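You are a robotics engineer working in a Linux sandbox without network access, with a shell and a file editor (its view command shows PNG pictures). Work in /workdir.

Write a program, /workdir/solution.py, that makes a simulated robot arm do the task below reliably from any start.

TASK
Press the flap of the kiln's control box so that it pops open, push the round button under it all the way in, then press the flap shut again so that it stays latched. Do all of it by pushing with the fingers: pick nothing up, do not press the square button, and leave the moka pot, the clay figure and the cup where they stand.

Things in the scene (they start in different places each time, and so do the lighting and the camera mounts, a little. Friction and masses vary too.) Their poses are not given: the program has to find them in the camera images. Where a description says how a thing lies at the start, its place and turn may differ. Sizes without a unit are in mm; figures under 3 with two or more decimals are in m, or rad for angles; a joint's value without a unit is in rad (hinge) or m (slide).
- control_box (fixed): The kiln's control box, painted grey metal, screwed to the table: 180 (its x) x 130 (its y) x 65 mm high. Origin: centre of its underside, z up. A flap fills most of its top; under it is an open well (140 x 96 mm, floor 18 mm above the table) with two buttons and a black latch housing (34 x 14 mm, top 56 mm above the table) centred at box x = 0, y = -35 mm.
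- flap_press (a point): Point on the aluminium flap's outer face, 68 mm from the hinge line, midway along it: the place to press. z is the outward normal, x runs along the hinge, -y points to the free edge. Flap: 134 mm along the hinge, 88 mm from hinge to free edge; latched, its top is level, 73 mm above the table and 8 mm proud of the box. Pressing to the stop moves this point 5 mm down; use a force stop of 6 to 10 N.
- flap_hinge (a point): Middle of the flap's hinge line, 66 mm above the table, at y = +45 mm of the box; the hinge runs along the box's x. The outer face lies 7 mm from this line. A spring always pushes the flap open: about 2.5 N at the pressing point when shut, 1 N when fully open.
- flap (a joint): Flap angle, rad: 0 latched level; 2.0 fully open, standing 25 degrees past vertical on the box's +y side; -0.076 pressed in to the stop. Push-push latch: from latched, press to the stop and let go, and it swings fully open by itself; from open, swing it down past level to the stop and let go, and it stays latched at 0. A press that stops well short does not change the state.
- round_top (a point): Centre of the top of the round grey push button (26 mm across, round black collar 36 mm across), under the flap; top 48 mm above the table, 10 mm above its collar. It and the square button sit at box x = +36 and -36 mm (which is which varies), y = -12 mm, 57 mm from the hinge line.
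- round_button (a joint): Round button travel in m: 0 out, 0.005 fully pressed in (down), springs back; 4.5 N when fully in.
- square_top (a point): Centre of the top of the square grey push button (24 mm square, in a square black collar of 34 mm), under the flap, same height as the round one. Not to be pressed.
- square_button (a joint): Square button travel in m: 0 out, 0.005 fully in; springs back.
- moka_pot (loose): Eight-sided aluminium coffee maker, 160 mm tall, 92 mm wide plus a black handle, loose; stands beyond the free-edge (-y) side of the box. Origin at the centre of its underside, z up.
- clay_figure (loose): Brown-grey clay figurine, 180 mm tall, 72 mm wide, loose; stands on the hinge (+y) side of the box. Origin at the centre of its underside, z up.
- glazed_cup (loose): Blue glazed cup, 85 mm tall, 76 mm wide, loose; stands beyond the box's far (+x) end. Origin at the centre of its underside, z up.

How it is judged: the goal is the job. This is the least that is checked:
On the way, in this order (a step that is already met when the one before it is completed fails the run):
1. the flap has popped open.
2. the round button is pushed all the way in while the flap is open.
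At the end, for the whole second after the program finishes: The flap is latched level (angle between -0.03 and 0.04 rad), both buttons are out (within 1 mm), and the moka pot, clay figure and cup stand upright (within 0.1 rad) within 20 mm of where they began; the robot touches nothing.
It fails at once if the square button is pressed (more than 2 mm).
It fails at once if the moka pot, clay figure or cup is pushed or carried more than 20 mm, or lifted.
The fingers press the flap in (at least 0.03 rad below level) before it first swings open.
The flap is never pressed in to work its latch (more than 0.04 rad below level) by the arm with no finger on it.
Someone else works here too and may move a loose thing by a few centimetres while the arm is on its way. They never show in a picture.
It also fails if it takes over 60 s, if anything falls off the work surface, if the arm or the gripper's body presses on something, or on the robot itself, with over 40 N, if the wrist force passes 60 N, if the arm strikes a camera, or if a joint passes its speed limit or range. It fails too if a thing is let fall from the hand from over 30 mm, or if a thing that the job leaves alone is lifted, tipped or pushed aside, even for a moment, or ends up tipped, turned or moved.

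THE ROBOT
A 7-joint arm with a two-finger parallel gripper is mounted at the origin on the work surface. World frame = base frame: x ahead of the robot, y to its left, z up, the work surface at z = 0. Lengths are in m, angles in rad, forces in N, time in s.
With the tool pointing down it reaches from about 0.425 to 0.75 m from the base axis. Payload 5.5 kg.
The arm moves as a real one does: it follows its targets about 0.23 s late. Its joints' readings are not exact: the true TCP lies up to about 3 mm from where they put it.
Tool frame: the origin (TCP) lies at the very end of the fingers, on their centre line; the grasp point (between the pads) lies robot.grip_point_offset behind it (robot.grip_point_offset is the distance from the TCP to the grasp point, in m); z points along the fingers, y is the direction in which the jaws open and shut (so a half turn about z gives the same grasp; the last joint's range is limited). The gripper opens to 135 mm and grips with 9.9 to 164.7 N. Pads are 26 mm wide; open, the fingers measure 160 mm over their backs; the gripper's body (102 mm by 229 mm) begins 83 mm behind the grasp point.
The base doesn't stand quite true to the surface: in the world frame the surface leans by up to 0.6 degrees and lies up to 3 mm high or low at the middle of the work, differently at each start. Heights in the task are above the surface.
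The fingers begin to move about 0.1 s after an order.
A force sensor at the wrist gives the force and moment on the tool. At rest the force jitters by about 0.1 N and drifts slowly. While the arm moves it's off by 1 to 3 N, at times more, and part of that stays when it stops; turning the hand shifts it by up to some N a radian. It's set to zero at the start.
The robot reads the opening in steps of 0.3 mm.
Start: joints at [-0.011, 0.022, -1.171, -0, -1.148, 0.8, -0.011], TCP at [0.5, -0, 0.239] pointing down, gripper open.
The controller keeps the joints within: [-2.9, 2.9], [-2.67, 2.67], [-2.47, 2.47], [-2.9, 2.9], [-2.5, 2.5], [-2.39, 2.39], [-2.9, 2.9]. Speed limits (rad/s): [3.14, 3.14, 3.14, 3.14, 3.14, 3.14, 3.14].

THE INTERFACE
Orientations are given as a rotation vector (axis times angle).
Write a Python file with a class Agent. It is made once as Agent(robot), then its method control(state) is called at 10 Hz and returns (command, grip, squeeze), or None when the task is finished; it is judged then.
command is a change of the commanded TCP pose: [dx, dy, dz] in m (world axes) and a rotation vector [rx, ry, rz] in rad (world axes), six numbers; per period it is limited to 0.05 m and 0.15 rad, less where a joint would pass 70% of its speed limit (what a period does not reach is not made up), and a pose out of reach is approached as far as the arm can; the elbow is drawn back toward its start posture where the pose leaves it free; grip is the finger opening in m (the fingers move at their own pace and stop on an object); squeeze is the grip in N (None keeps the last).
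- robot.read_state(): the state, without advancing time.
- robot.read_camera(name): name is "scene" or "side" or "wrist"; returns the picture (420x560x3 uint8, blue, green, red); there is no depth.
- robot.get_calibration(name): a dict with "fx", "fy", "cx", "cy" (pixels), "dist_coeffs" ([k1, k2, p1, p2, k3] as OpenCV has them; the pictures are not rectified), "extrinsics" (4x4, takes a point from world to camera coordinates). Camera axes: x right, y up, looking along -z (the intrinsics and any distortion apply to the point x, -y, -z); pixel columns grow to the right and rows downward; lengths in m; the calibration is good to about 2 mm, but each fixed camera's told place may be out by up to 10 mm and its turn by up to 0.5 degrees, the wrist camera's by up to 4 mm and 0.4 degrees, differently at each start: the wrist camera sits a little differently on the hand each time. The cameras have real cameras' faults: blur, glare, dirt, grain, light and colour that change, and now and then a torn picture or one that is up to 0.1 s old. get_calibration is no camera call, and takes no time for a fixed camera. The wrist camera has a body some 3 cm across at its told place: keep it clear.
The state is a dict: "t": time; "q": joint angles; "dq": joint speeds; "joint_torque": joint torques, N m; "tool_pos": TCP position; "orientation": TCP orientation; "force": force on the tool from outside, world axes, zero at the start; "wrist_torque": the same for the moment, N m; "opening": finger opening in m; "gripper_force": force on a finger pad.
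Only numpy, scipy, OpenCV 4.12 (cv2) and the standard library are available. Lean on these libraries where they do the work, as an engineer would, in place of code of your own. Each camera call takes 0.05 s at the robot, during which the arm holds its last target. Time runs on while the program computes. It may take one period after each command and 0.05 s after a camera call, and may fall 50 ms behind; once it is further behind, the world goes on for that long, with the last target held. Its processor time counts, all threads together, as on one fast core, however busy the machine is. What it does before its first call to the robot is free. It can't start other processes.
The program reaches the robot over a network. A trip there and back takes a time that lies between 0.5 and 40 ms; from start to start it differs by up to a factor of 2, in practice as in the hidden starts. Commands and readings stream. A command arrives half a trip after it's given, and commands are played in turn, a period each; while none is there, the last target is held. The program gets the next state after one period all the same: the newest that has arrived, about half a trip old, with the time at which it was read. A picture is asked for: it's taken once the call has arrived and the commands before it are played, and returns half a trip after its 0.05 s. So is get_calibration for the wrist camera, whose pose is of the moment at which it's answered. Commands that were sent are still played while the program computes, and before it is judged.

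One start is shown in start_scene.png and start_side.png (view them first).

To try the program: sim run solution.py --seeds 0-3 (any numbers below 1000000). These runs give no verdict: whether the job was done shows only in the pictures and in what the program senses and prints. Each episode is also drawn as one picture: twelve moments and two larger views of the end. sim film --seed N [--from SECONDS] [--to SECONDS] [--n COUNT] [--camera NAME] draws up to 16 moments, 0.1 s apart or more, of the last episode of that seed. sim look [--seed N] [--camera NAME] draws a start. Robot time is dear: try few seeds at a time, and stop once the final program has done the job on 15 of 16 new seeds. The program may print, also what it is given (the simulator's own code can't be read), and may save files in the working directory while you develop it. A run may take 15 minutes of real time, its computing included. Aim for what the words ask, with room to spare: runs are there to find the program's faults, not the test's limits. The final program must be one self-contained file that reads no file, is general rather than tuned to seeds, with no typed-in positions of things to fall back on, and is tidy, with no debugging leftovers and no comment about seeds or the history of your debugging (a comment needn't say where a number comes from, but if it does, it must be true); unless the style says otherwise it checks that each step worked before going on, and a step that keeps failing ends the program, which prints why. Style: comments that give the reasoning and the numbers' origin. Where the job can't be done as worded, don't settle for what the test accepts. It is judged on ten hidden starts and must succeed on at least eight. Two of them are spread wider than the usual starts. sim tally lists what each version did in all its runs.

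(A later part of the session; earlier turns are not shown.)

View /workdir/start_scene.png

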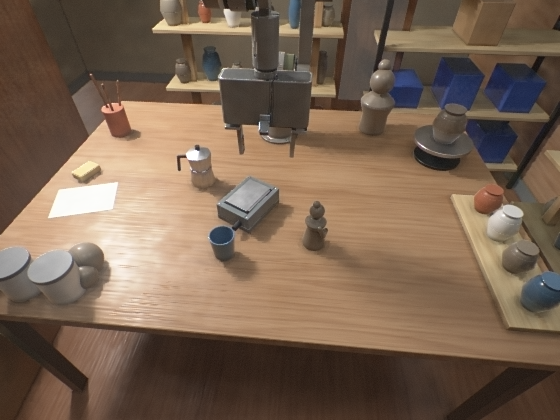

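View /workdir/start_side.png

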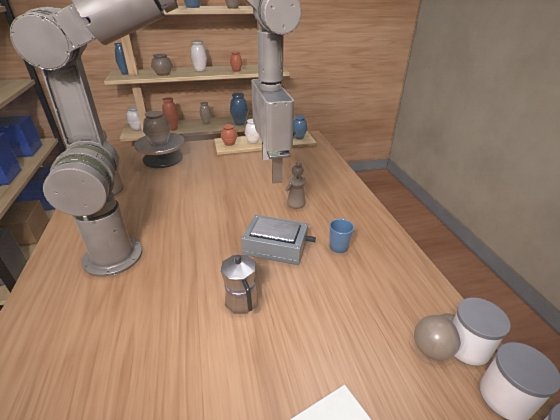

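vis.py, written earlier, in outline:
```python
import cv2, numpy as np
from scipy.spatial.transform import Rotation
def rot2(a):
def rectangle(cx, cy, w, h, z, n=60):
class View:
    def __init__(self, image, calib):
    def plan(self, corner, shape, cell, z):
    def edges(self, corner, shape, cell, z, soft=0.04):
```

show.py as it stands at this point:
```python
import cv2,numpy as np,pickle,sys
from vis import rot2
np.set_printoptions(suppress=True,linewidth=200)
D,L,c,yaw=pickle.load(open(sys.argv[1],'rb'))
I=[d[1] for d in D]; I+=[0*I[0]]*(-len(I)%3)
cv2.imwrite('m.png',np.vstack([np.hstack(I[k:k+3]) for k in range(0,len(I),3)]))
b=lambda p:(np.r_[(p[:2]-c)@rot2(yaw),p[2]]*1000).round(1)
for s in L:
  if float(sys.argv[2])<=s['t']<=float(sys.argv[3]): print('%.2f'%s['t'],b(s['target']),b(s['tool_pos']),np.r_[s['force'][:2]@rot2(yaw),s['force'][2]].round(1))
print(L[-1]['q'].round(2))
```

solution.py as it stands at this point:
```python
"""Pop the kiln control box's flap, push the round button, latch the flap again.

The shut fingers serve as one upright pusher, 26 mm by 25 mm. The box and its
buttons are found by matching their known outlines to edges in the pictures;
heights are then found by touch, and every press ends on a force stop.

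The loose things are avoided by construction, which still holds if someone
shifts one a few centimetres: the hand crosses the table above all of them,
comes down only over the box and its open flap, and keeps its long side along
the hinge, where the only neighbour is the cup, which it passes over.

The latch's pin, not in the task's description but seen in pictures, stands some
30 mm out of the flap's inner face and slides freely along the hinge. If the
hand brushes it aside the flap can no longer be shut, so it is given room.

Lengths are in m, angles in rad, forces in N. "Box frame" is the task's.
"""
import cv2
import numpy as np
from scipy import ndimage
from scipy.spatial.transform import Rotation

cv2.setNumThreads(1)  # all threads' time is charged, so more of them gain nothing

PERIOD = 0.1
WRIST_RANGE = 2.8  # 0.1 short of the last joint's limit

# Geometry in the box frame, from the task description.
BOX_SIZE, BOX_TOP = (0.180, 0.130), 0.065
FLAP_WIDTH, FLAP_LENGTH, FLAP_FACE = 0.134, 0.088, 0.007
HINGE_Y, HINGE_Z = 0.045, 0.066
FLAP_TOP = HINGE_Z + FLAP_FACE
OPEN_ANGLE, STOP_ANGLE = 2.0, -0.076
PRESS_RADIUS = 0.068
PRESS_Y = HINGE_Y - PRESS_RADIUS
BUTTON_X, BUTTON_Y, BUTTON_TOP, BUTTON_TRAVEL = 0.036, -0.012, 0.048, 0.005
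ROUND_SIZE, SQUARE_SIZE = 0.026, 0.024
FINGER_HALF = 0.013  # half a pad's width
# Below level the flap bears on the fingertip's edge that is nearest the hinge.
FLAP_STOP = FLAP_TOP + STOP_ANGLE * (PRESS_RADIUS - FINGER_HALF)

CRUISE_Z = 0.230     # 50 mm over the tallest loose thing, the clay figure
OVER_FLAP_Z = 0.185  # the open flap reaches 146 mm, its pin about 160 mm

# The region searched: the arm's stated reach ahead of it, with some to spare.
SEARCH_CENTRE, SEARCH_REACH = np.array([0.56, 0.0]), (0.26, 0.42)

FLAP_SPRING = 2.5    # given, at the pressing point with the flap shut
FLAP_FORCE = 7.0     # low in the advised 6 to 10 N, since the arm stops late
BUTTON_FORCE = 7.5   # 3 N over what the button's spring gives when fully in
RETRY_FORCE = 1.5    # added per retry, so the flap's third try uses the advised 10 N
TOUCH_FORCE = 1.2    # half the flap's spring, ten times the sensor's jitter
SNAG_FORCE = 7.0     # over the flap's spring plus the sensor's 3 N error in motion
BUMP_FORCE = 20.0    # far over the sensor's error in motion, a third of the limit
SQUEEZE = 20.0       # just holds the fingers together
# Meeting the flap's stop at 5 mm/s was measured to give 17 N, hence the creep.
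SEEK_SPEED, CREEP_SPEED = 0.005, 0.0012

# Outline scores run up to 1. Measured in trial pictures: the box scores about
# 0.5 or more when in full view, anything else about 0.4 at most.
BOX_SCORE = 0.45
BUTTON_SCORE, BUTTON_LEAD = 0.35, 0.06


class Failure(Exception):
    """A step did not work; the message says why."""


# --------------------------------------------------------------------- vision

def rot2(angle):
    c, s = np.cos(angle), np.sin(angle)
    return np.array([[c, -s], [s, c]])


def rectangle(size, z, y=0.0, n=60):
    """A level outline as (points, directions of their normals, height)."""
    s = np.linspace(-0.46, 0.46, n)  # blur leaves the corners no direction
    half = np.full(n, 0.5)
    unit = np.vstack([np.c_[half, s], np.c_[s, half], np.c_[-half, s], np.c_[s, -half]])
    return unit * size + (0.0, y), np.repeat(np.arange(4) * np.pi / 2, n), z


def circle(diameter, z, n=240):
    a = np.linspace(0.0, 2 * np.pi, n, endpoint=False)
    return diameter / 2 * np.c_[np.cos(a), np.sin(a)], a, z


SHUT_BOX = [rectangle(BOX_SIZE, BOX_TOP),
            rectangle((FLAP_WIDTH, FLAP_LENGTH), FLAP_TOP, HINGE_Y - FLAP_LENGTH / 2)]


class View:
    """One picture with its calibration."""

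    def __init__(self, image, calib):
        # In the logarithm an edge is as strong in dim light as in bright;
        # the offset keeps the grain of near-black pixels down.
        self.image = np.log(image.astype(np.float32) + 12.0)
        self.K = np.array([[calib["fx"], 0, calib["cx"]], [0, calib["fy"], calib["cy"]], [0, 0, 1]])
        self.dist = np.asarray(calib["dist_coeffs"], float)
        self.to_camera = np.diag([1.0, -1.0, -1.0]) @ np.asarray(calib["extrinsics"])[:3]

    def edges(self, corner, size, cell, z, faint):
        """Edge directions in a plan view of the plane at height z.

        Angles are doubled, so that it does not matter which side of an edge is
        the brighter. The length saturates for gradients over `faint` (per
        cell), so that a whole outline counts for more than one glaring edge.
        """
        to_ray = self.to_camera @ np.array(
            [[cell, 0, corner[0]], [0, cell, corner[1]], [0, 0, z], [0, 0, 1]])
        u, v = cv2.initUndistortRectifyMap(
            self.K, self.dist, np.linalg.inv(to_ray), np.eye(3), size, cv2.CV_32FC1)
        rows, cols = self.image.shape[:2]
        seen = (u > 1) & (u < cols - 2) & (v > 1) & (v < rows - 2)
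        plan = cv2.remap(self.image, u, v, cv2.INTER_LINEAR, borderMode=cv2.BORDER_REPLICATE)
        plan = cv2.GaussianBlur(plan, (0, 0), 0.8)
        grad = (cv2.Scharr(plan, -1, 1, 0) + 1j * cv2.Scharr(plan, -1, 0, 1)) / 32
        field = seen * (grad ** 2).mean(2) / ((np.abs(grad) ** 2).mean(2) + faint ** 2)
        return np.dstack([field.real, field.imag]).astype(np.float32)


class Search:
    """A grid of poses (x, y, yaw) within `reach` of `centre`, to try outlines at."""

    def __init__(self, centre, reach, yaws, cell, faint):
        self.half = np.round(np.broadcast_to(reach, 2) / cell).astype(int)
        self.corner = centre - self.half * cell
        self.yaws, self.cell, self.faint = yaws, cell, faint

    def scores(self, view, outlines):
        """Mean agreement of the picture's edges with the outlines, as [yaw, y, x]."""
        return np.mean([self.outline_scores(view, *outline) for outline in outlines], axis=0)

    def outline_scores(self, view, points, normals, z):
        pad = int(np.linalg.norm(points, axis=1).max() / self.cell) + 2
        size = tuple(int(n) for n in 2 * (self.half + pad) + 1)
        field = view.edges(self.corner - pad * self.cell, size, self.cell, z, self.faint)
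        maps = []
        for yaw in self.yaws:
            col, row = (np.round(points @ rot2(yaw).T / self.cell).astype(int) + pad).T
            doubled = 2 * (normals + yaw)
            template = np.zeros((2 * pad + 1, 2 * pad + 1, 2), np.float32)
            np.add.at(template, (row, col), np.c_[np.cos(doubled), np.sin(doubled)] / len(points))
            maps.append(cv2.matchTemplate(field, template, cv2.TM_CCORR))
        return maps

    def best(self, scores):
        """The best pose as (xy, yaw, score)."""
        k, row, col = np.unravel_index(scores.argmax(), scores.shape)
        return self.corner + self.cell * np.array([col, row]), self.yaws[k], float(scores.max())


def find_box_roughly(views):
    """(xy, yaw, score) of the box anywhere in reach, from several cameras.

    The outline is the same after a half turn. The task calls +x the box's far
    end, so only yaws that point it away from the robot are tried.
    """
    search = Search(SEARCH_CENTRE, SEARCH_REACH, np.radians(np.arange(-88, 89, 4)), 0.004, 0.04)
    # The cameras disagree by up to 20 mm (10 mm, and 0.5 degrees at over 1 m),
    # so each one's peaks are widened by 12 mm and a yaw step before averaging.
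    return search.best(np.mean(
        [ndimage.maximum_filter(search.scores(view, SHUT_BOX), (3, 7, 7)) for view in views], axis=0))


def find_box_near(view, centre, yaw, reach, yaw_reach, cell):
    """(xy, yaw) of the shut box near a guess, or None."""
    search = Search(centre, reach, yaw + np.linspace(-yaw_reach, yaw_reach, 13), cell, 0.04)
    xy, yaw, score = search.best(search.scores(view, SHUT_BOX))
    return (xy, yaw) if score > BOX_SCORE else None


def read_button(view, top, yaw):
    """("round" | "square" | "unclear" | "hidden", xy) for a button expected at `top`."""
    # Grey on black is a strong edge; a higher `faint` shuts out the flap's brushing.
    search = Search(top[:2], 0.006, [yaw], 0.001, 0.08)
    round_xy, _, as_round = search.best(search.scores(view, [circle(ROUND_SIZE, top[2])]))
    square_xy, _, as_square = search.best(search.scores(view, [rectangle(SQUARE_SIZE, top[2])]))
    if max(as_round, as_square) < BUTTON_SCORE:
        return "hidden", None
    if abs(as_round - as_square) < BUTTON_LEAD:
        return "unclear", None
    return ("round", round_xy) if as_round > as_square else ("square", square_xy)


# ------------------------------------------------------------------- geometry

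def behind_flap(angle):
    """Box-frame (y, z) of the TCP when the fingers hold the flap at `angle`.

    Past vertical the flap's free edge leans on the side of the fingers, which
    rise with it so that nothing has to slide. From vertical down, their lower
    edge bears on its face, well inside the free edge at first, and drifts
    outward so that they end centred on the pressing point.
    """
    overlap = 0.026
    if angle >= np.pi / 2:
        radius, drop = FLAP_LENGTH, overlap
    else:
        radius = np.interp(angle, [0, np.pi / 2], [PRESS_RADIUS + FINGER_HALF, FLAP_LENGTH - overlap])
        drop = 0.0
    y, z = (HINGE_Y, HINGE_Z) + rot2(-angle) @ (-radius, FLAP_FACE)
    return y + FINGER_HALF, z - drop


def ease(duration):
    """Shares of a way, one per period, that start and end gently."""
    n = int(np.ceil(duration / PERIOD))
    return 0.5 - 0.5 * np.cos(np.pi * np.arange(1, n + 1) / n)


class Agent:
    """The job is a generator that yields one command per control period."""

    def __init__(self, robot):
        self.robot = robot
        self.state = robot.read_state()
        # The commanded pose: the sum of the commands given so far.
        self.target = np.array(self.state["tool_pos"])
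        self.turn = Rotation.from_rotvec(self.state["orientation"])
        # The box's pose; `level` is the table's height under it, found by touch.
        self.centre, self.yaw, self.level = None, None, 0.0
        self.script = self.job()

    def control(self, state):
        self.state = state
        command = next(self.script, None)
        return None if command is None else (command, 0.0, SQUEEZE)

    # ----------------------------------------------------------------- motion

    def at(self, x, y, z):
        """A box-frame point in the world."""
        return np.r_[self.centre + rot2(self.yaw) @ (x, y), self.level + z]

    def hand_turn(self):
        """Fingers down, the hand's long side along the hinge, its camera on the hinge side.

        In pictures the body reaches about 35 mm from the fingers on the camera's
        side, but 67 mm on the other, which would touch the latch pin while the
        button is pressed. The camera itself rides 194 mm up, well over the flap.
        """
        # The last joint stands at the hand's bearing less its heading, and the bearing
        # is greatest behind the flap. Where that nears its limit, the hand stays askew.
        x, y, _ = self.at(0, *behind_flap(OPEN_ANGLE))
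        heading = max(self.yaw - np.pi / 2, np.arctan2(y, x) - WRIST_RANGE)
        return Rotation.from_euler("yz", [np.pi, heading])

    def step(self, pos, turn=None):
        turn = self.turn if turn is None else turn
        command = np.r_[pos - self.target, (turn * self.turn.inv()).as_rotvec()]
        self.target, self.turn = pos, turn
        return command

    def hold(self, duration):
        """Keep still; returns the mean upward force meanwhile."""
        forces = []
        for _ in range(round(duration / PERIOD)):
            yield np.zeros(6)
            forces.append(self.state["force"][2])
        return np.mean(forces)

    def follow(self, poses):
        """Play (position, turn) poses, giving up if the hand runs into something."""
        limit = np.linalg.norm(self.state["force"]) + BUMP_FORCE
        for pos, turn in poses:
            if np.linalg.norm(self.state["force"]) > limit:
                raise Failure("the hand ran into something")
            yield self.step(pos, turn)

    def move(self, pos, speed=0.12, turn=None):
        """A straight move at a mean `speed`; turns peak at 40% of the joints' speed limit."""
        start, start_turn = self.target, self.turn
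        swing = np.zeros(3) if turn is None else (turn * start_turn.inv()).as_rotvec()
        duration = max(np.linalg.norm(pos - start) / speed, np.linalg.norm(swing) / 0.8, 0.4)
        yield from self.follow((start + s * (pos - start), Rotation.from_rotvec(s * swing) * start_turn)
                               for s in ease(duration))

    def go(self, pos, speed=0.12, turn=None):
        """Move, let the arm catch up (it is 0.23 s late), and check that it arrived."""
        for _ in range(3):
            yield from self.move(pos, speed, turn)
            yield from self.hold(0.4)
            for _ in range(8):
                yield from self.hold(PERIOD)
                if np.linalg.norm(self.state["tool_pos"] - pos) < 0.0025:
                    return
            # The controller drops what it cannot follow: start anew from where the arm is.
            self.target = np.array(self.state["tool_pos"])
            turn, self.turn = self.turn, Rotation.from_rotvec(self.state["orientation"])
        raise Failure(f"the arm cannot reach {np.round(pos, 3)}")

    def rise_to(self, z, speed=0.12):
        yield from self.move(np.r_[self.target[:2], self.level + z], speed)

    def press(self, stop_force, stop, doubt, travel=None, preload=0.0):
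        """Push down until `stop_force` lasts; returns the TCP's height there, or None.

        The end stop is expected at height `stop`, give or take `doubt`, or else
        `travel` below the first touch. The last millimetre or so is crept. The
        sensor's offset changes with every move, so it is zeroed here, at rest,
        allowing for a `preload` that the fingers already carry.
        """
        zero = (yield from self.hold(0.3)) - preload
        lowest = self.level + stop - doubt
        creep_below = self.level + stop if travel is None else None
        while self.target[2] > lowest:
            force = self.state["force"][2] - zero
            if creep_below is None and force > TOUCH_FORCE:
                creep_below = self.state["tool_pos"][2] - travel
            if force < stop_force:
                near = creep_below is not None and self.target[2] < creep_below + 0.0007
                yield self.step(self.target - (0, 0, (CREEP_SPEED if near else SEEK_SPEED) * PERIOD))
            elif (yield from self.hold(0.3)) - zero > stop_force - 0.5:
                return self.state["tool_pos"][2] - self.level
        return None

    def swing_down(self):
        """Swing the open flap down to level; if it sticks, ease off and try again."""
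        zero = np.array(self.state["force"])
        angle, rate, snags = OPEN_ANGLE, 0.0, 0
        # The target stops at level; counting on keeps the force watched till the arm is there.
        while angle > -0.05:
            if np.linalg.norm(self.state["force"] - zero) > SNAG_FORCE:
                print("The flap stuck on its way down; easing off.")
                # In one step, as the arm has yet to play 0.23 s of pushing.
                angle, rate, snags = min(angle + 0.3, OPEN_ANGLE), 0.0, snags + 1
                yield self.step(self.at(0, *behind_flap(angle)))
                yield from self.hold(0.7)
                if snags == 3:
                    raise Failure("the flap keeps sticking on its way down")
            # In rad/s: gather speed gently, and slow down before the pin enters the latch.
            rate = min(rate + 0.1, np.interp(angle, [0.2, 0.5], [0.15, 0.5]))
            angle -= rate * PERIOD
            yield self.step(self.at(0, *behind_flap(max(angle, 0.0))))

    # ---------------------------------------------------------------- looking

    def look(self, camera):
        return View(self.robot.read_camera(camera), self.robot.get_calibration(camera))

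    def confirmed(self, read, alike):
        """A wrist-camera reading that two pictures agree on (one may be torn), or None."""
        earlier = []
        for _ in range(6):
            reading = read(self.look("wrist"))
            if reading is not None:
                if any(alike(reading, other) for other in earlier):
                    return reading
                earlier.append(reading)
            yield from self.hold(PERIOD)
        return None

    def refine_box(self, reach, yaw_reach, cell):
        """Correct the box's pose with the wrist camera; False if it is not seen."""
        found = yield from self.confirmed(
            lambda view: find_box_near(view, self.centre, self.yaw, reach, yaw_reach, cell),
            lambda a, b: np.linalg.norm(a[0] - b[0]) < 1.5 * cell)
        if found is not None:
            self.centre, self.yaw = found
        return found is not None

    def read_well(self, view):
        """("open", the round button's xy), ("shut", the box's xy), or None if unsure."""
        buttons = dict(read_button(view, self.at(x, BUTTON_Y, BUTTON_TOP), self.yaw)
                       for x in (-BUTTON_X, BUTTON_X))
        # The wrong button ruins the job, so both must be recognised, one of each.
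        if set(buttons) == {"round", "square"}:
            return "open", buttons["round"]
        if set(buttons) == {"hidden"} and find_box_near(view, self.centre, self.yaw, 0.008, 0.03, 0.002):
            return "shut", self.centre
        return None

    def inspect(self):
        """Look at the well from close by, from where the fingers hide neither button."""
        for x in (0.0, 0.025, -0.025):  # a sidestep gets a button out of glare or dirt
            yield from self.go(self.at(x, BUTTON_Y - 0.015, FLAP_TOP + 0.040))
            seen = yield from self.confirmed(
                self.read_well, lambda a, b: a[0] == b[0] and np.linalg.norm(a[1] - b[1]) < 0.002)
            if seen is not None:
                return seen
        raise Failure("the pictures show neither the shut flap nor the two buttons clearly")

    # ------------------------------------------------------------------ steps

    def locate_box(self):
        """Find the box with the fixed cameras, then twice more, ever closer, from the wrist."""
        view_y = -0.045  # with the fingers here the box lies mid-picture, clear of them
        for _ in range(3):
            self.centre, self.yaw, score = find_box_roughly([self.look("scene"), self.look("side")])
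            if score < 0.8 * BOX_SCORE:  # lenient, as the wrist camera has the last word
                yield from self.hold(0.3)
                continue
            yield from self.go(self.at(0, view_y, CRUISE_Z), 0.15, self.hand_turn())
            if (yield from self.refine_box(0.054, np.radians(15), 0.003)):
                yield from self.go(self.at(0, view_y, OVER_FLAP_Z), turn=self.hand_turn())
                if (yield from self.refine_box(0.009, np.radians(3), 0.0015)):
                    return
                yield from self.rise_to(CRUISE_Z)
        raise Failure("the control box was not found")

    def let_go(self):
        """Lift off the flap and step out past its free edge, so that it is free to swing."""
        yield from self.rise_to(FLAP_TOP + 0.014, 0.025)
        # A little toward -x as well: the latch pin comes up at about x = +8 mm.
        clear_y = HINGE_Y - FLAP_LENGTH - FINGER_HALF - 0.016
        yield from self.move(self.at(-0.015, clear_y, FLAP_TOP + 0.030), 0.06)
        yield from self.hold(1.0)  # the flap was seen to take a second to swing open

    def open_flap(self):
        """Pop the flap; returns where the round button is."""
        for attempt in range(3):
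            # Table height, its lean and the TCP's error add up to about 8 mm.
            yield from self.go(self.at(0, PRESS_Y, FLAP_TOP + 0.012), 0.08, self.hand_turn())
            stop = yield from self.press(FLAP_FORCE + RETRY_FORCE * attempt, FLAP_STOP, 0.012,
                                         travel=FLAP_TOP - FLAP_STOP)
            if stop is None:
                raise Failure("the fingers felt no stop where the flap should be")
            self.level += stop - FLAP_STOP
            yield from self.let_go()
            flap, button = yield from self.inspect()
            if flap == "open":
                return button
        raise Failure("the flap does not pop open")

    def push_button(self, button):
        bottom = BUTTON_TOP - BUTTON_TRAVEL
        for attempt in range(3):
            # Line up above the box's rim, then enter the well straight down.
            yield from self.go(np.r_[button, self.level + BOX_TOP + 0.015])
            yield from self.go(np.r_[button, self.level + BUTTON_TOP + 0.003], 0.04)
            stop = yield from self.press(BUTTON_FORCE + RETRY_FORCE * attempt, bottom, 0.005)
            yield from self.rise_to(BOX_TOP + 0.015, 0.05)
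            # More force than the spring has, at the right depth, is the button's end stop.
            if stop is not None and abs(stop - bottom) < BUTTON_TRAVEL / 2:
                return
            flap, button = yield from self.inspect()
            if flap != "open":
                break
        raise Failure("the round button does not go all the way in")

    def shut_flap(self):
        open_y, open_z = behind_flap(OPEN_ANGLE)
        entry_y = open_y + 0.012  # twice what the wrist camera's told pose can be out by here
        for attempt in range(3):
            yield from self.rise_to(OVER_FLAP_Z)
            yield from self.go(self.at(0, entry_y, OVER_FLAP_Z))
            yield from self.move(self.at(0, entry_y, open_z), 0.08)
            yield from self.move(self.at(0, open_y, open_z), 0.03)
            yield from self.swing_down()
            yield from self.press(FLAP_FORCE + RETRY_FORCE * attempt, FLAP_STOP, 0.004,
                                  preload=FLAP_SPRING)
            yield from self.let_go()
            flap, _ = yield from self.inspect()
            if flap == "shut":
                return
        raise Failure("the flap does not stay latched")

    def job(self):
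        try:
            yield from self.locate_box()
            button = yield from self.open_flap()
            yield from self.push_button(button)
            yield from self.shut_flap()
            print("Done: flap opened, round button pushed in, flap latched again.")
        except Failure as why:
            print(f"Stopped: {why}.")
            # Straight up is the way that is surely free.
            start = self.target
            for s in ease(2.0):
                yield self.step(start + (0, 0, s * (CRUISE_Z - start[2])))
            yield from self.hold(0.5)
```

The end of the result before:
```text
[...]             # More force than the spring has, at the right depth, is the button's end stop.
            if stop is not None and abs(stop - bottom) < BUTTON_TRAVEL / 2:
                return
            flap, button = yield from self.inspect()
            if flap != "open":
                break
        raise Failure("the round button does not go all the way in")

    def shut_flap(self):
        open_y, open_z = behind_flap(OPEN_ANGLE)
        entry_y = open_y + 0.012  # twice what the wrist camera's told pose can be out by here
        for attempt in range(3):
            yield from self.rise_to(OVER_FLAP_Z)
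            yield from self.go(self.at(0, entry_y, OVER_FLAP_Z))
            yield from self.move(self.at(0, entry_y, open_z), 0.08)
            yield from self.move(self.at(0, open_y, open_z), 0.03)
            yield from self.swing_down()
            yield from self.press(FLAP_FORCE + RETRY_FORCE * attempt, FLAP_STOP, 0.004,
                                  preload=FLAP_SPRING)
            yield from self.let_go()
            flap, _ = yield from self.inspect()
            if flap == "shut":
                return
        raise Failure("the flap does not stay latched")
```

```bash
cd /workdir; python3 - <<'E'
s=open('solution.py').read()
s=s.replace('''    if max(as_round, as_square) < BUTTON_SCORE:
        return "hidden", None
    if abs(as_round - as_square) < BUTTON_LEAD:''','''    if max(as_round, as_square) < BLANK_SCORE:
        return "hidden", None
    if max(as_round, as_square) < BUTTON_SCORE or abs(as_round - as_square) < BUTTON_LEAD:''')
s=s.replace("BUTTON_SCORE, BUTTON_LEAD = 0.35, 0.06","""# A button scored 0.65 or more, leading the wrong shape by 0.15 or more;
# the shut flap scored 0.03 at most as a button.
BUTTON_SCORE, BUTTON_LEAD, BLANK_SCORE = 0.35, 0.06, 0.2""")
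open('solution.py','w').write(s)
E
cat > summ.py <<'E'
import numpy as np,pickle,sys
from vis import rot2
for f in sys.argv[1:]:
    D,L,c,yaw=pickle.load(open(f,'rb'))
    q=np.array([s['q'] for s in L]); print(f,c.round(3),round(np.degrees(yaw)),'pics',len(D),'|q|max',abs(q).max(0).round(2),'end err',((L[-1]['tool_pos']-L[-1]['target'])*1000).round(1))
E
cat solution.py logwrap.txt > dev.py; for s in 246 260 242; do sim run dev.py --seeds $s-$s; done | tee o.txt; python3 summ.py $(grep -o 'data/run.*' o.txt)
```

```text
seed 246: ran (39.63 s, 0.59 s of it while the program computed)
  peaks (forces smoothed over 0.04 s; joint_speed as a share of its limit): {'wrist_N': 13.23, 'joint_speed': 0.26}
  printed:
    Done: flap opened, round button pushed in, flap latched again.
    data/run_83059167.pkl
seed 246 drawn, picture: /workdir/pics/film_11_246.png
1 run
seed 260: ran (41.07 s, 0.53 s of it while the program computed)
  peaks (forces smoothed over 0.04 s; joint_speed as a share of its limit): {'wrist_N': 13.52, 'joint_speed': 0.37}
  printed:
    Done: flap opened, round button pushed in, flap latched again.
    data/run_60896808.pkl
seed 260 drawn, picture: /workdir/pics/film_12_260.png
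1 run
seed 242: ran (41.3 s, 0.52 s of it while the program computed)
  peaks (forces smoothed over 0.04 s; joint_speed as a share of its limit): {'wrist_N': 16.13, 'joint_speed': 0.4}
  printed:
    Done: flap opened, round button pushed in, flap latched again.
    data/run_80727112.pkl
seed 242 drawn, picture: /workdir/pics/film_13_242.png
1 run
data/run_83059167.pkl [ 0.432 -0.116] 14 pics 10 |q|max [0.42 0.26 1.66 0.   1.26 0.8  1.31] end err [0.5 0.2 0.6]
data/run_60896808.pkl [ 0.644 -0.032] -35 pics 10 |q|max [0.15 0.64 1.18 0.   1.15 1.09 2.25] end err [0.3 0.4 0.5]
data/run_80727112.pkl [0.465 0.043] -48 pics 10 |q|max [0.2  0.27 1.73 0.   1.25 0.8  2.62] end err [0.2 0.4 0.5]
```

```bash
cd /workdir; for f in 80727112 60896808; do python3 show.py data/run_$f.pkl 0 60 | awk '{l[NR]=$0; v=$NF; if(v=="]")v=$(NF-1); gsub(/\]/,"",v); if(v+0>6.5&&!on){for(i=NR-7;i<NR;i++)print l[i]; on=1;n=0} if(on&&n++<5)print; if(v+0<3&&on){on=0;print "--"}}'; done
```

View /workdir/pics/film_13_242.png

```text
11.77 [  0.  -23.   66.1] [ -0.1 -22.7  67. ] [ 2.6 -3.9  3.5]
11.87 [  0. -23.  66.] [ -0.1 -22.7  66.8] [ 2.4 -3.8  3.3]
11.97 [  0.  -23.   65.9] [ -0.1 -22.7  66.7] [ 2.4 -3.9  3.4]
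12.07 [  0.  -23.   65.8] [ -0.1 -22.7  66.6] [ 2.  -3.8  3.3]
12.17 [  0.  -23.   65.7] [ -0.1 -22.7  66.4] [ 2.  -3.9  3.4]
12.27 [  0.  -23.   65.5] [ -0.1 -22.7  66.4] [ 1.9 -4.5  4.9]
12.37 [  0.  -23.   65.4] [ -0.1 -22.7  66.3] [ 1.6 -4.8  6.4]
12.47 [  0.  -23.   65.3] [ -0.1 -22.7  66.3] [ 1.4 -5.2  8.1]
12.57 [  0.  -23.   65.3] [ -0.1 -22.7  66.3] [ 0.9 -5.5  9.5]
12.67 [  0.  -23.   65.3] [ -0.1 -22.7  66.3] [ 0.9 -5.8 10.6]
12.77 [  0.  -23.   65.3] [ -0.1 -22.7  66.2] [ 0.7 -5.9 11.1]
12.87 [  0. -23.  66.] [ -0.1 -22.7  66.2] [ 0.6 -6.  11.6]
--
21.43 [-36.  -12.   40.2] [-36.  -11.6  41.1] [ 0.7 -0.9  4.1]
21.52 [-36.  -12.   40.1] [-36.  -11.6  40.9] [ 0.6 -0.9  4.1]
21.62 [-36. -12.  40.] [-36.  -11.6  40.8] [ 0.6 -0.8  4. ]
21.73 [-36.  -12.   39.8] [-36.  -11.6  40.7] [ 0.9 -0.9  4.2]
21.82 [-36.  -12.   39.7] [-36.  -11.6  40.6] [ 0.8 -0.5  4.3]
21.93 [-36.  -12.   39.6] [-35.9 -11.6  40.4] [ 0.9 -0.7  4.6]
22.02 [-36.  -12.   39.5] [-35.9 -11.6  40.4] [ 0.5 -0.9  6.3]
22.12 [-36.  -12.   39.4] [-35.9 -11.5  40.4] [ 0.3 -1.1  7.8]
22.23 [-36.  -12.   39.4] [-35.9 -11.5  40.4] [ 0.2 -1.4  9.1]
22.32 [-36.  -12.   39.4] [-35.9 -11.5  40.4] [-0.1 -1.6 10. ]
22.43 [-36.  -12.   39.4] [-35.9 -11.5  40.3] [-0.2 -1.6 10.4]
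22.52 [-36.  -12.   40.8] [-35.9 -11.5  40.3] [-0.2 -1.7 10.5]
--
35.02 [  0.  -23.   65.6] [  0.5 -23.   66.9] [ 0.  -3.5  3.3]
35.12 [  0.  -23.   65.5] [  0.5 -23.   66.9] [-0.2 -3.6  3.4]
35.23 [  0.  -23.   65.4] [  0.5 -23.   66.8] [-0.3 -3.7  3.5]
35.33 [  0.  -23.   65.2] [  0.5 -22.9  66.7] [-0.2 -3.2  3.5]
35.42 [  0.  -23.   65.1] [  0.6 -22.9  66.6] [-0.3 -3.2  3.4]
35.52 [  0. -23.  65.] [  0.6 -22.9  66.5] [-0.  -3.1  3.4]
35.62 [  0.  -23.   64.9] [  0.5 -22.9  66.3] [ 0.2 -3.4  6.2]
35.73 [  0.  -23.   64.8] [  0.6 -22.9  66.2] [-0.9 -4.5 14.6]
35.83 [  0.  -23.   64.8] [  0.6 -22.9  66.2] [-1.1 -5.  15.2]
35.92 [  0.  -23.   64.8] [  0.6 -22.9  66.2] [-1.2 -5.2 15.3]
36.02 [  0.  -23.   64.8] [  0.6 -22.9  66.2] [-1.3 -5.3 15.4]
36.12 [  0.  -23.   65.5] [  0.6 -22.9  66.2] [-1.4 -5.6 15.2]
--
11.81 [  0.  -23.   67.3] [  0.  -22.5  68.1] [-2.1 -2.4  3.2]
11.91 [  0.  -23.   67.2] [  0.  -22.5  68. ] [-2.1 -2.3  3. ]
12.01 [  0.  -23.   67.1] [  0.  -22.5  67.9] [-2.  -2.6  3. ]
12.11 [  0.  -23.   66.9] [  0.  -22.5  67.7] [-2.  -2.6  3. ]
12.21 [  0.  -23.   66.8] [  0.  -22.5  67.7] [-2.3 -2.9  4.1]
12.31 [  0.  -23.   66.7] [  0.  -22.5  67.6] [-2.5 -3.1  5.2]
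12.41 [  0.  -23.   66.6] [  0.  -22.5  67.6] [-2.8 -3.2  6.5]
12.51 [  0.  -23.   66.5] [  0.  -22.5  67.6] [-2.9 -3.4  7.5]
12.61 [  0.  -23.   66.5] [  0.  -22.5  67.6] [-3.3 -3.5  8.3]
12.71 [  0.  -23.   66.5] [  0.  -22.5  67.6] [-3.3 -3.7  9.1]
12.81 [  0.  -23.   66.5] [  0.  -22.5  67.6] [-3.4 -3.7  9.2]
12.91 [  0.  -23.   67.2] [  0.  -22.5  67.6] [-3.6 -3.7  9.3]
--
21.58 [ 36.3 -10.6  41.4] [ 36.3 -10.2  42.3] [-1.6 -2.3  6.3]
21.68 [ 36.3 -10.6  41.3] [ 36.3 -10.2  42.3] [-1.7 -2.3  6. ]
21.78 [ 36.3 -10.6  41.2] [ 36.3 -10.2  42.3] [-1.7 -2.3  6.1]
21.88 [ 36.3 -10.6  41. ] [ 36.3 -10.2  42.3] [-1.6 -2.3  6.1]
21.98 [ 36.3 -10.6  40.9] [ 36.3 -10.2  42.3] [-1.6 -2.1  6. ]
22.08 [ 36.3 -10.6  40.8] [ 36.3 -10.2  42.3] [-1.7 -2.1  6.2]
22.18 [ 36.3 -10.6  40.7] [ 36.3 -10.2  42.3] [-1.8 -2.2  6.2]
22.28 [ 36.3 -10.6  40.6] [ 36.3 -10.2  42.2] [-2.6 -3.1 12.8]
22.38 [ 36.3 -10.6  40.6] [ 36.3 -10.2  42.2] [-2.7 -3.2 12.8]
22.48 [ 36.3 -10.6  40.6] [ 36.3 -10.2  42.2] [-2.8 -3.1 12.8]
22.58 [ 36.3 -10.6  40.6] [ 36.3 -10.2  42.2] [-2.8 -3.1 12.8]
22.68 [ 36.3 -10.6  42. ] [ 36.3 -10.2  42.2] [-2.8 -3.1 12.7]
--
34.88 [  0.  -23.   67.3] [  0.4 -23.1  68.9] [-0.1 -2.9  3. ]
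34.98 [  0.  -23.   67.2] [  0.4 -23.1  68.4] [ 0.5 -3.   2.8]
35.08 [  0. -23.  67.] [  0.4 -23.1  68.2] [ 0.5 -3.3  3. ]
35.18 [  0.  -23.   66.9] [  0.4 -23.1  68. ] [ 0.4 -3.   3. ]
35.28 [  0.  -23.   66.8] [  0.4 -23.1  67.7] [ 1.1 -3.2  4.6]
35.38 [  0.  -23.   66.7] [  0.4 -23.1  67.6] [ 1.3 -3.2  5.6]
35.48 [  0.  -23.   66.6] [  0.4 -23.1  67.6] [ 1.1 -3.3  6.4]
35.58 [  0.  -23.   66.6] [  0.4 -23.1  67.6] [ 1.  -3.6  7.4]
35.68 [  0.  -23.   66.6] [  0.4 -23.1  67.6] [ 0.7 -3.8  8. ]
35.78 [  0.  -23.   66.6] [  0.4 -23.1  67.5] [ 0.6 -3.8  8.2]
35.88 [  0.  -23.   67.3] [  0.4 -23.1  67.5] [ 0.5 -3.9  8.2]
35.98 [  0.  -23.   69.4] [  0.4 -23.1  67.6] [ 0.5 -3.9  8.1]
--
```

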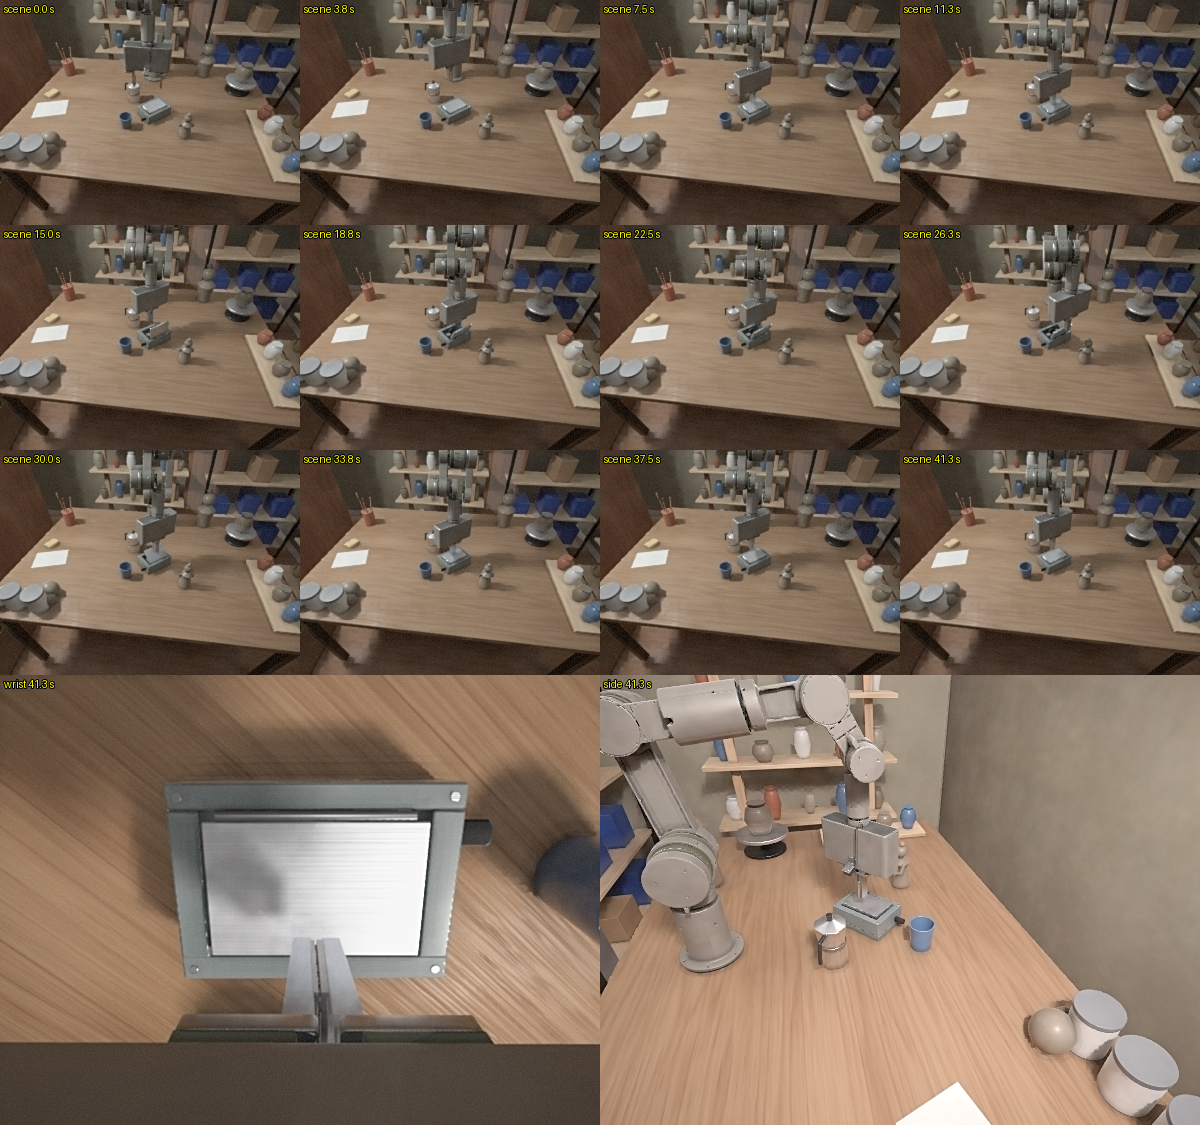

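```bash
cd /workdir; python3 - <<'E'
s=open('solution.py').read()
a='''        In pictures the body reaches about 35 mm from the fingers on the camera's
        side, but 67 mm on the other, which would touch the latch pin while the
        button is pressed. The camera itself rides 194 mm up, well over the flap.
'''
assert a in s
s=s.replace(a,'''        Pictures show that only about 35 mm of the body's 102 mm lie on the camera's
        side. A fitting on the other side would reach the latch pin while the button
        is pressed. The camera itself rides 194 mm up, well over the flap.
''')
open('solution.py','w').write(s)
E
sim run solution.py --seeds 1000-1003; sim run solution.py --seeds 1004-1007
```

```text
seed 1000: ran (41.58 s, 0.53 s of it while the program computed)
  peaks (forces smoothed over 0.04 s; joint_speed as a share of its limit): {'wrist_N': 14.94, 'joint_speed': 0.4}
  printed:
    Done: flap opened, round button pushed in, flap latched again.
seed 1001: ran (40.04 s, 0.51 s of it while the program computed)
  peaks (forces smoothed over 0.04 s; joint_speed as a share of its limit): {'wrist_N': 10.56, 'joint_speed': 0.33}
  printed:
    Done: flap opened, round button pushed in, flap latched again.
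seed 1002: ran (40.04 s, 0.51 s of it while the program computed)
  peaks (forces smoothed over 0.04 s; joint_speed as a share of its limit): {'wrist_N': 12.74, 'joint_speed': 0.33}
  printed:
    Done: flap opened, round button pushed in, flap latched again.
seed 1003: ran (40.41 s, 0.55 s of it while the program computed)
  peaks (forces smoothed over 0.04 s; joint_speed as a share of its limit): {'wrist_N': 10.53, 'joint_speed': 0.31}
  printed:
    Done: flap opened, round button pushed in, flap latched again.
seed 1000 drawn, picture: /workdir/pics/film_17_1000.png
seed 1001 drawn, picture: /workdir/pics/film_17_1001.png
seed 1002 drawn, picture: /workdir/pics/film_17_1002.png
seed 1003 drawn, picture: /workdir/pics/film_17_1003.png
4 run
seed 1004: ran (40.24 s, 0.55 s of it while the program computed)
  peaks (forces smoothed over 0.04 s; joint_speed as a share of its limit): {'wrist_N': 12.17, 'joint_speed': 0.35}
  printed:
    Done: flap opened, round button pushed in, flap latched again.
seed 1005: ran (40.05 s, 0.57 s of it while the program computed)
  peaks (forces smoothed over 0.04 s; joint_speed as a share of its limit): {'wrist_N': 12.17, 'joint_speed': 0.36}
  printed:
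    Done: flap opened, round button pushed in, flap latched again.
seed 1006: ran (40.26 s, 0.56 s of it while the program computed)
  peaks (forces smoothed over 0.04 s; joint_speed as a share of its limit): {'wrist_N': 12.39, 'joint_speed': 0.38}
  printed:
    Done: flap opened, round button pushed in, flap latched again.
seed 1007: ran (40.69 s, 0.61 s of it while the program computed)
  peaks (forces smoothed over 0.04 s; joint_speed as a share of its limit): {'wrist_N': 11.51, 'joint_speed': 0.43}
  printed:
    Done: flap opened, round button pushed in, flap latched again.
seed 1004 drawn, picture: /workdir/pics/film_21_1004.png
seed 1005 drawn, picture: /workdir/pics/film_21_1005.png
seed 1006 drawn, picture: /workdir/pics/film_21_1006.png
seed 1007 drawn, picture: /workdir/pics/film_21_1007.png
4 run
```

```bash
cd /workdir; sim run solution.py --seeds 1008-1011 | grep -v drawn; sim run solution.py --seeds 1012-1015 | grep -v drawn
cat > check.py <<'E'
import cv2,numpy as np,subprocess
def fr(s,t,cam):
    p=subprocess.check_output(f'sim film --seed {s} --from {t} --to {t+.1} --n 1 --camera {cam}',shell=True,text=True).split()[-1]
    return cv2.imread(p)[:450,:600]
R=[]
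for s in range(1000,1016):
    a,b=fr(s,0,'scene'),fr(s,39.5,'scene'); w=fr(s,21.3,'wrist'); e=fr(s,39.5,'wrist')
    c=lambda i:i[120:340,130:470]
    r=np.hstack([c(cv2.addWeighted(a,.5,b,.5,0)),cv2.resize(w[90:390,160:460],(220,220)),cv2.resize(e[40:380,140:480],(220,220))]); cv2.putText(r,str(s),(5,20),0,.7,(0,255,255),2); R.append(r)
for k in (0,8): cv2.imwrite(f'c{k}.png',np.vstack([np.hstack(R[k+i:k+i+2]) for i in range(0,8,2)]))
E
python3 check.py; sim tally
```

View /workdir/c0.png

View /workdir/c8.png

```text
seed 1008: ran (38.94 s, 0.55 s of it while the program computed)
  peaks (forces smoothed over 0.04 s; joint_speed as a share of its limit): {'wrist_N': 11.31, 'joint_speed': 0.38}
  printed:
    Done: flap opened, round button pushed in, flap latched again.
seed 1009: ran (40.63 s, 0.56 s of it while the program computed)
  peaks (forces smoothed over 0.04 s; joint_speed as a share of its limit): {'wrist_N': 12.93, 'joint_speed': 0.29}
  printed:
    Done: flap opened, round button pushed in, flap latched again.
seed 1010: ran (39.61 s, 0.58 s of it while the program computed)
  peaks (forces smoothed over 0.04 s; joint_speed as a share of its limit): {'wrist_N': 11.7, 'joint_speed': 0.33}
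  printed:
    Done: flap opened, round button pushed in, flap latched again.
seed 1011: ran (40.73 s, 0.54 s of it while the program computed)
  peaks (forces smoothed over 0.04 s; joint_speed as a share of its limit): {'wrist_N': 12.08, 'joint_speed': 0.35}
  printed:
    Done: flap opened, round button pushed in, flap latched again.
4 run
seed 1012: ran (39.37 s, 0.61 s of it while the program computed)
  peaks (forces smoothed over 0.04 s; joint_speed as a share of its limit): {'wrist_N': 13.55, 'joint_speed': 0.39}
  printed:
    Done: flap opened, round button pushed in, flap latched again.
seed 1013: ran (41.48 s, 0.61 s of it while the program computed)
  peaks (forces smoothed over 0.04 s; joint_speed as a share of its limit): {'wrist_N': 11.72, 'joint_speed': 0.34}
  printed:
    Done: flap opened, round button pushed in, flap latched again.
seed 1014: ran (40.48 s, 0.63 s of it while the program computed)
  peaks (forces smoothed over 0.04 s; joint_speed as a share of its limit): {'wrist_N': 12.43, 'joint_speed': 0.37}
  printed:
    Done: flap opened, round button pushed in, flap latched again.
seed 1015: ran (40.23 s, 0.57 s of it while the program computed)
  peaks (forces smoothed over 0.04 s; joint_speed as a share of its limit): {'wrist_N': 15.27, 'joint_speed': 0.38}
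  printed:
    Done: flap opened, round button pushed in, flap latched again.
4 run
version 1, probe.py: 1 runs, on seeds 1; peak wrist force 2 N, highest fall 0 mm, largest shift of a thing to be left alone 0 mm
version 2, dev.py: 1 runs, on seeds 1; peak wrist force 18 N, highest fall 0 mm, largest shift of a thing to be left alone 0 mm
version 3, dev.py: 2 runs, on seeds 13-14; peak wrist force 49 N, highest fall 0 mm, largest shift of a thing to be left alone 0 mm
version 4, dev.py: 4 runs, on seeds 13,20-22; peak wrist force 18 N, highest fall 0 mm, largest shift of a thing to be left alone 0 mm
version 5, dev.py: 2 runs, on seeds 13,15; peak wrist force 12 N, highest fall 0 mm, largest shift of a thing to be left alone 0 mm
version 6, dev.py: 3 runs, on seeds 242,246,260; peak wrist force 16 N, highest fall 0 mm, largest shift of a thing to be left alone 0 mm
version 7, solution.py as it stands: 16 runs, on seeds 1000-1015; peak wrist force 15 N, highest fall 0 mm, largest shift of a thing to be left alone 0 mm
```

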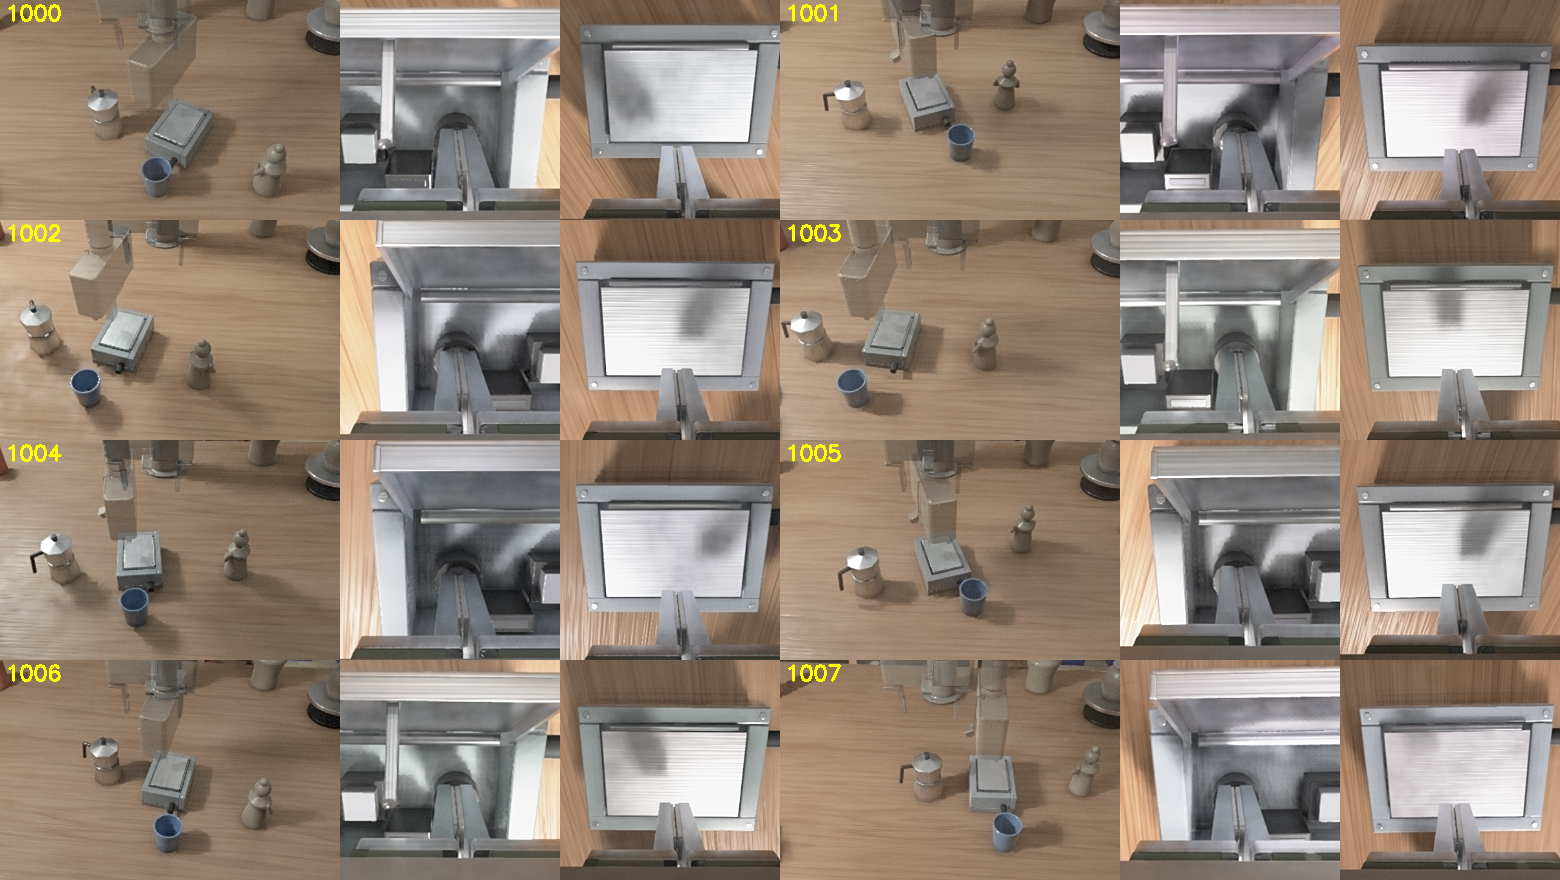

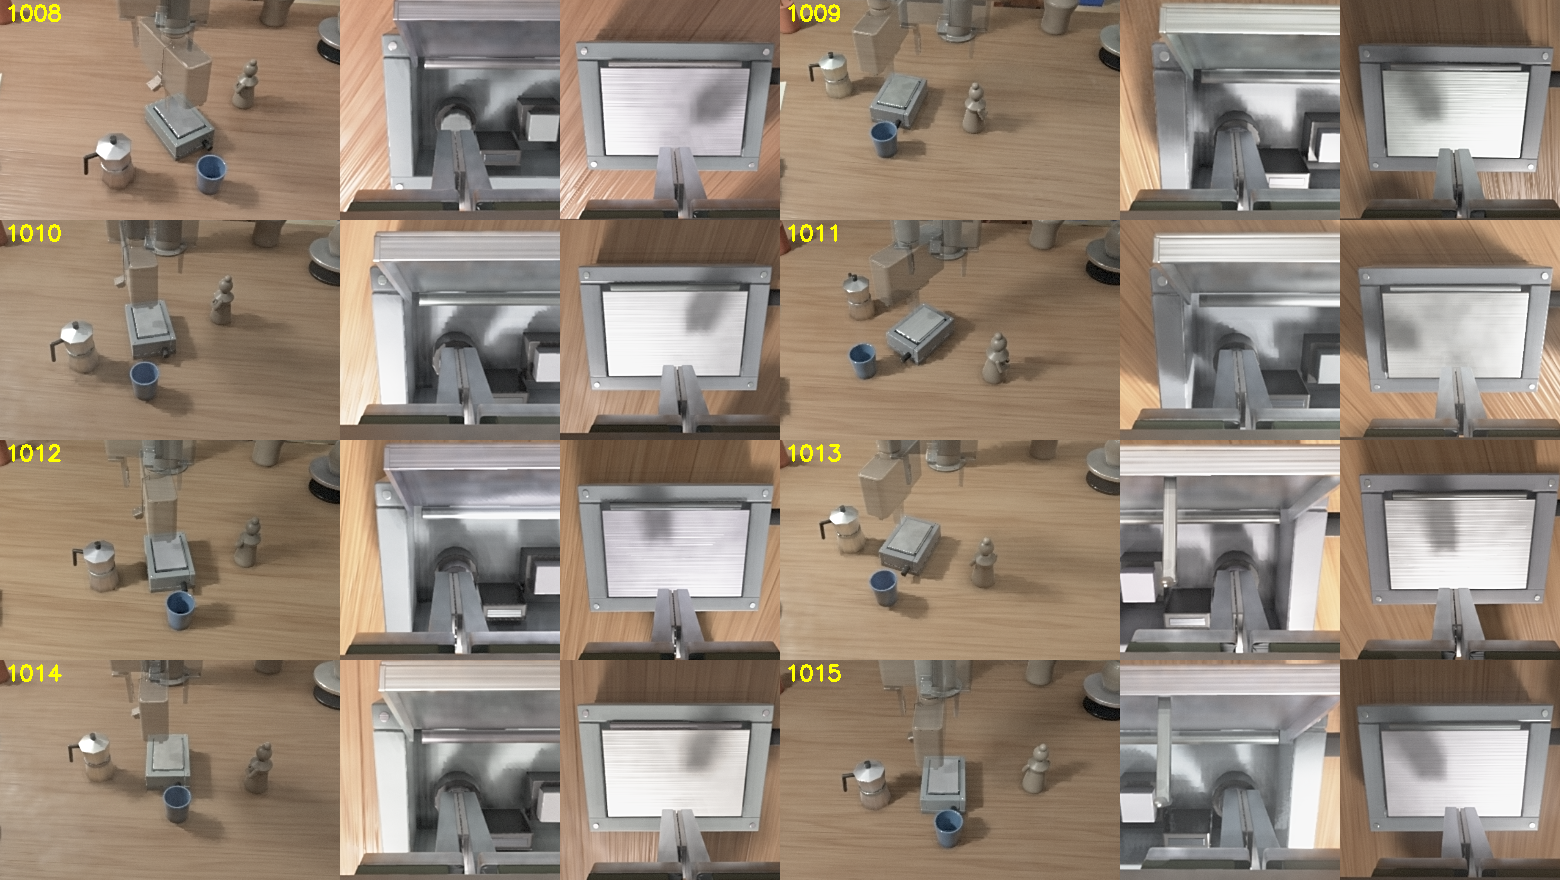

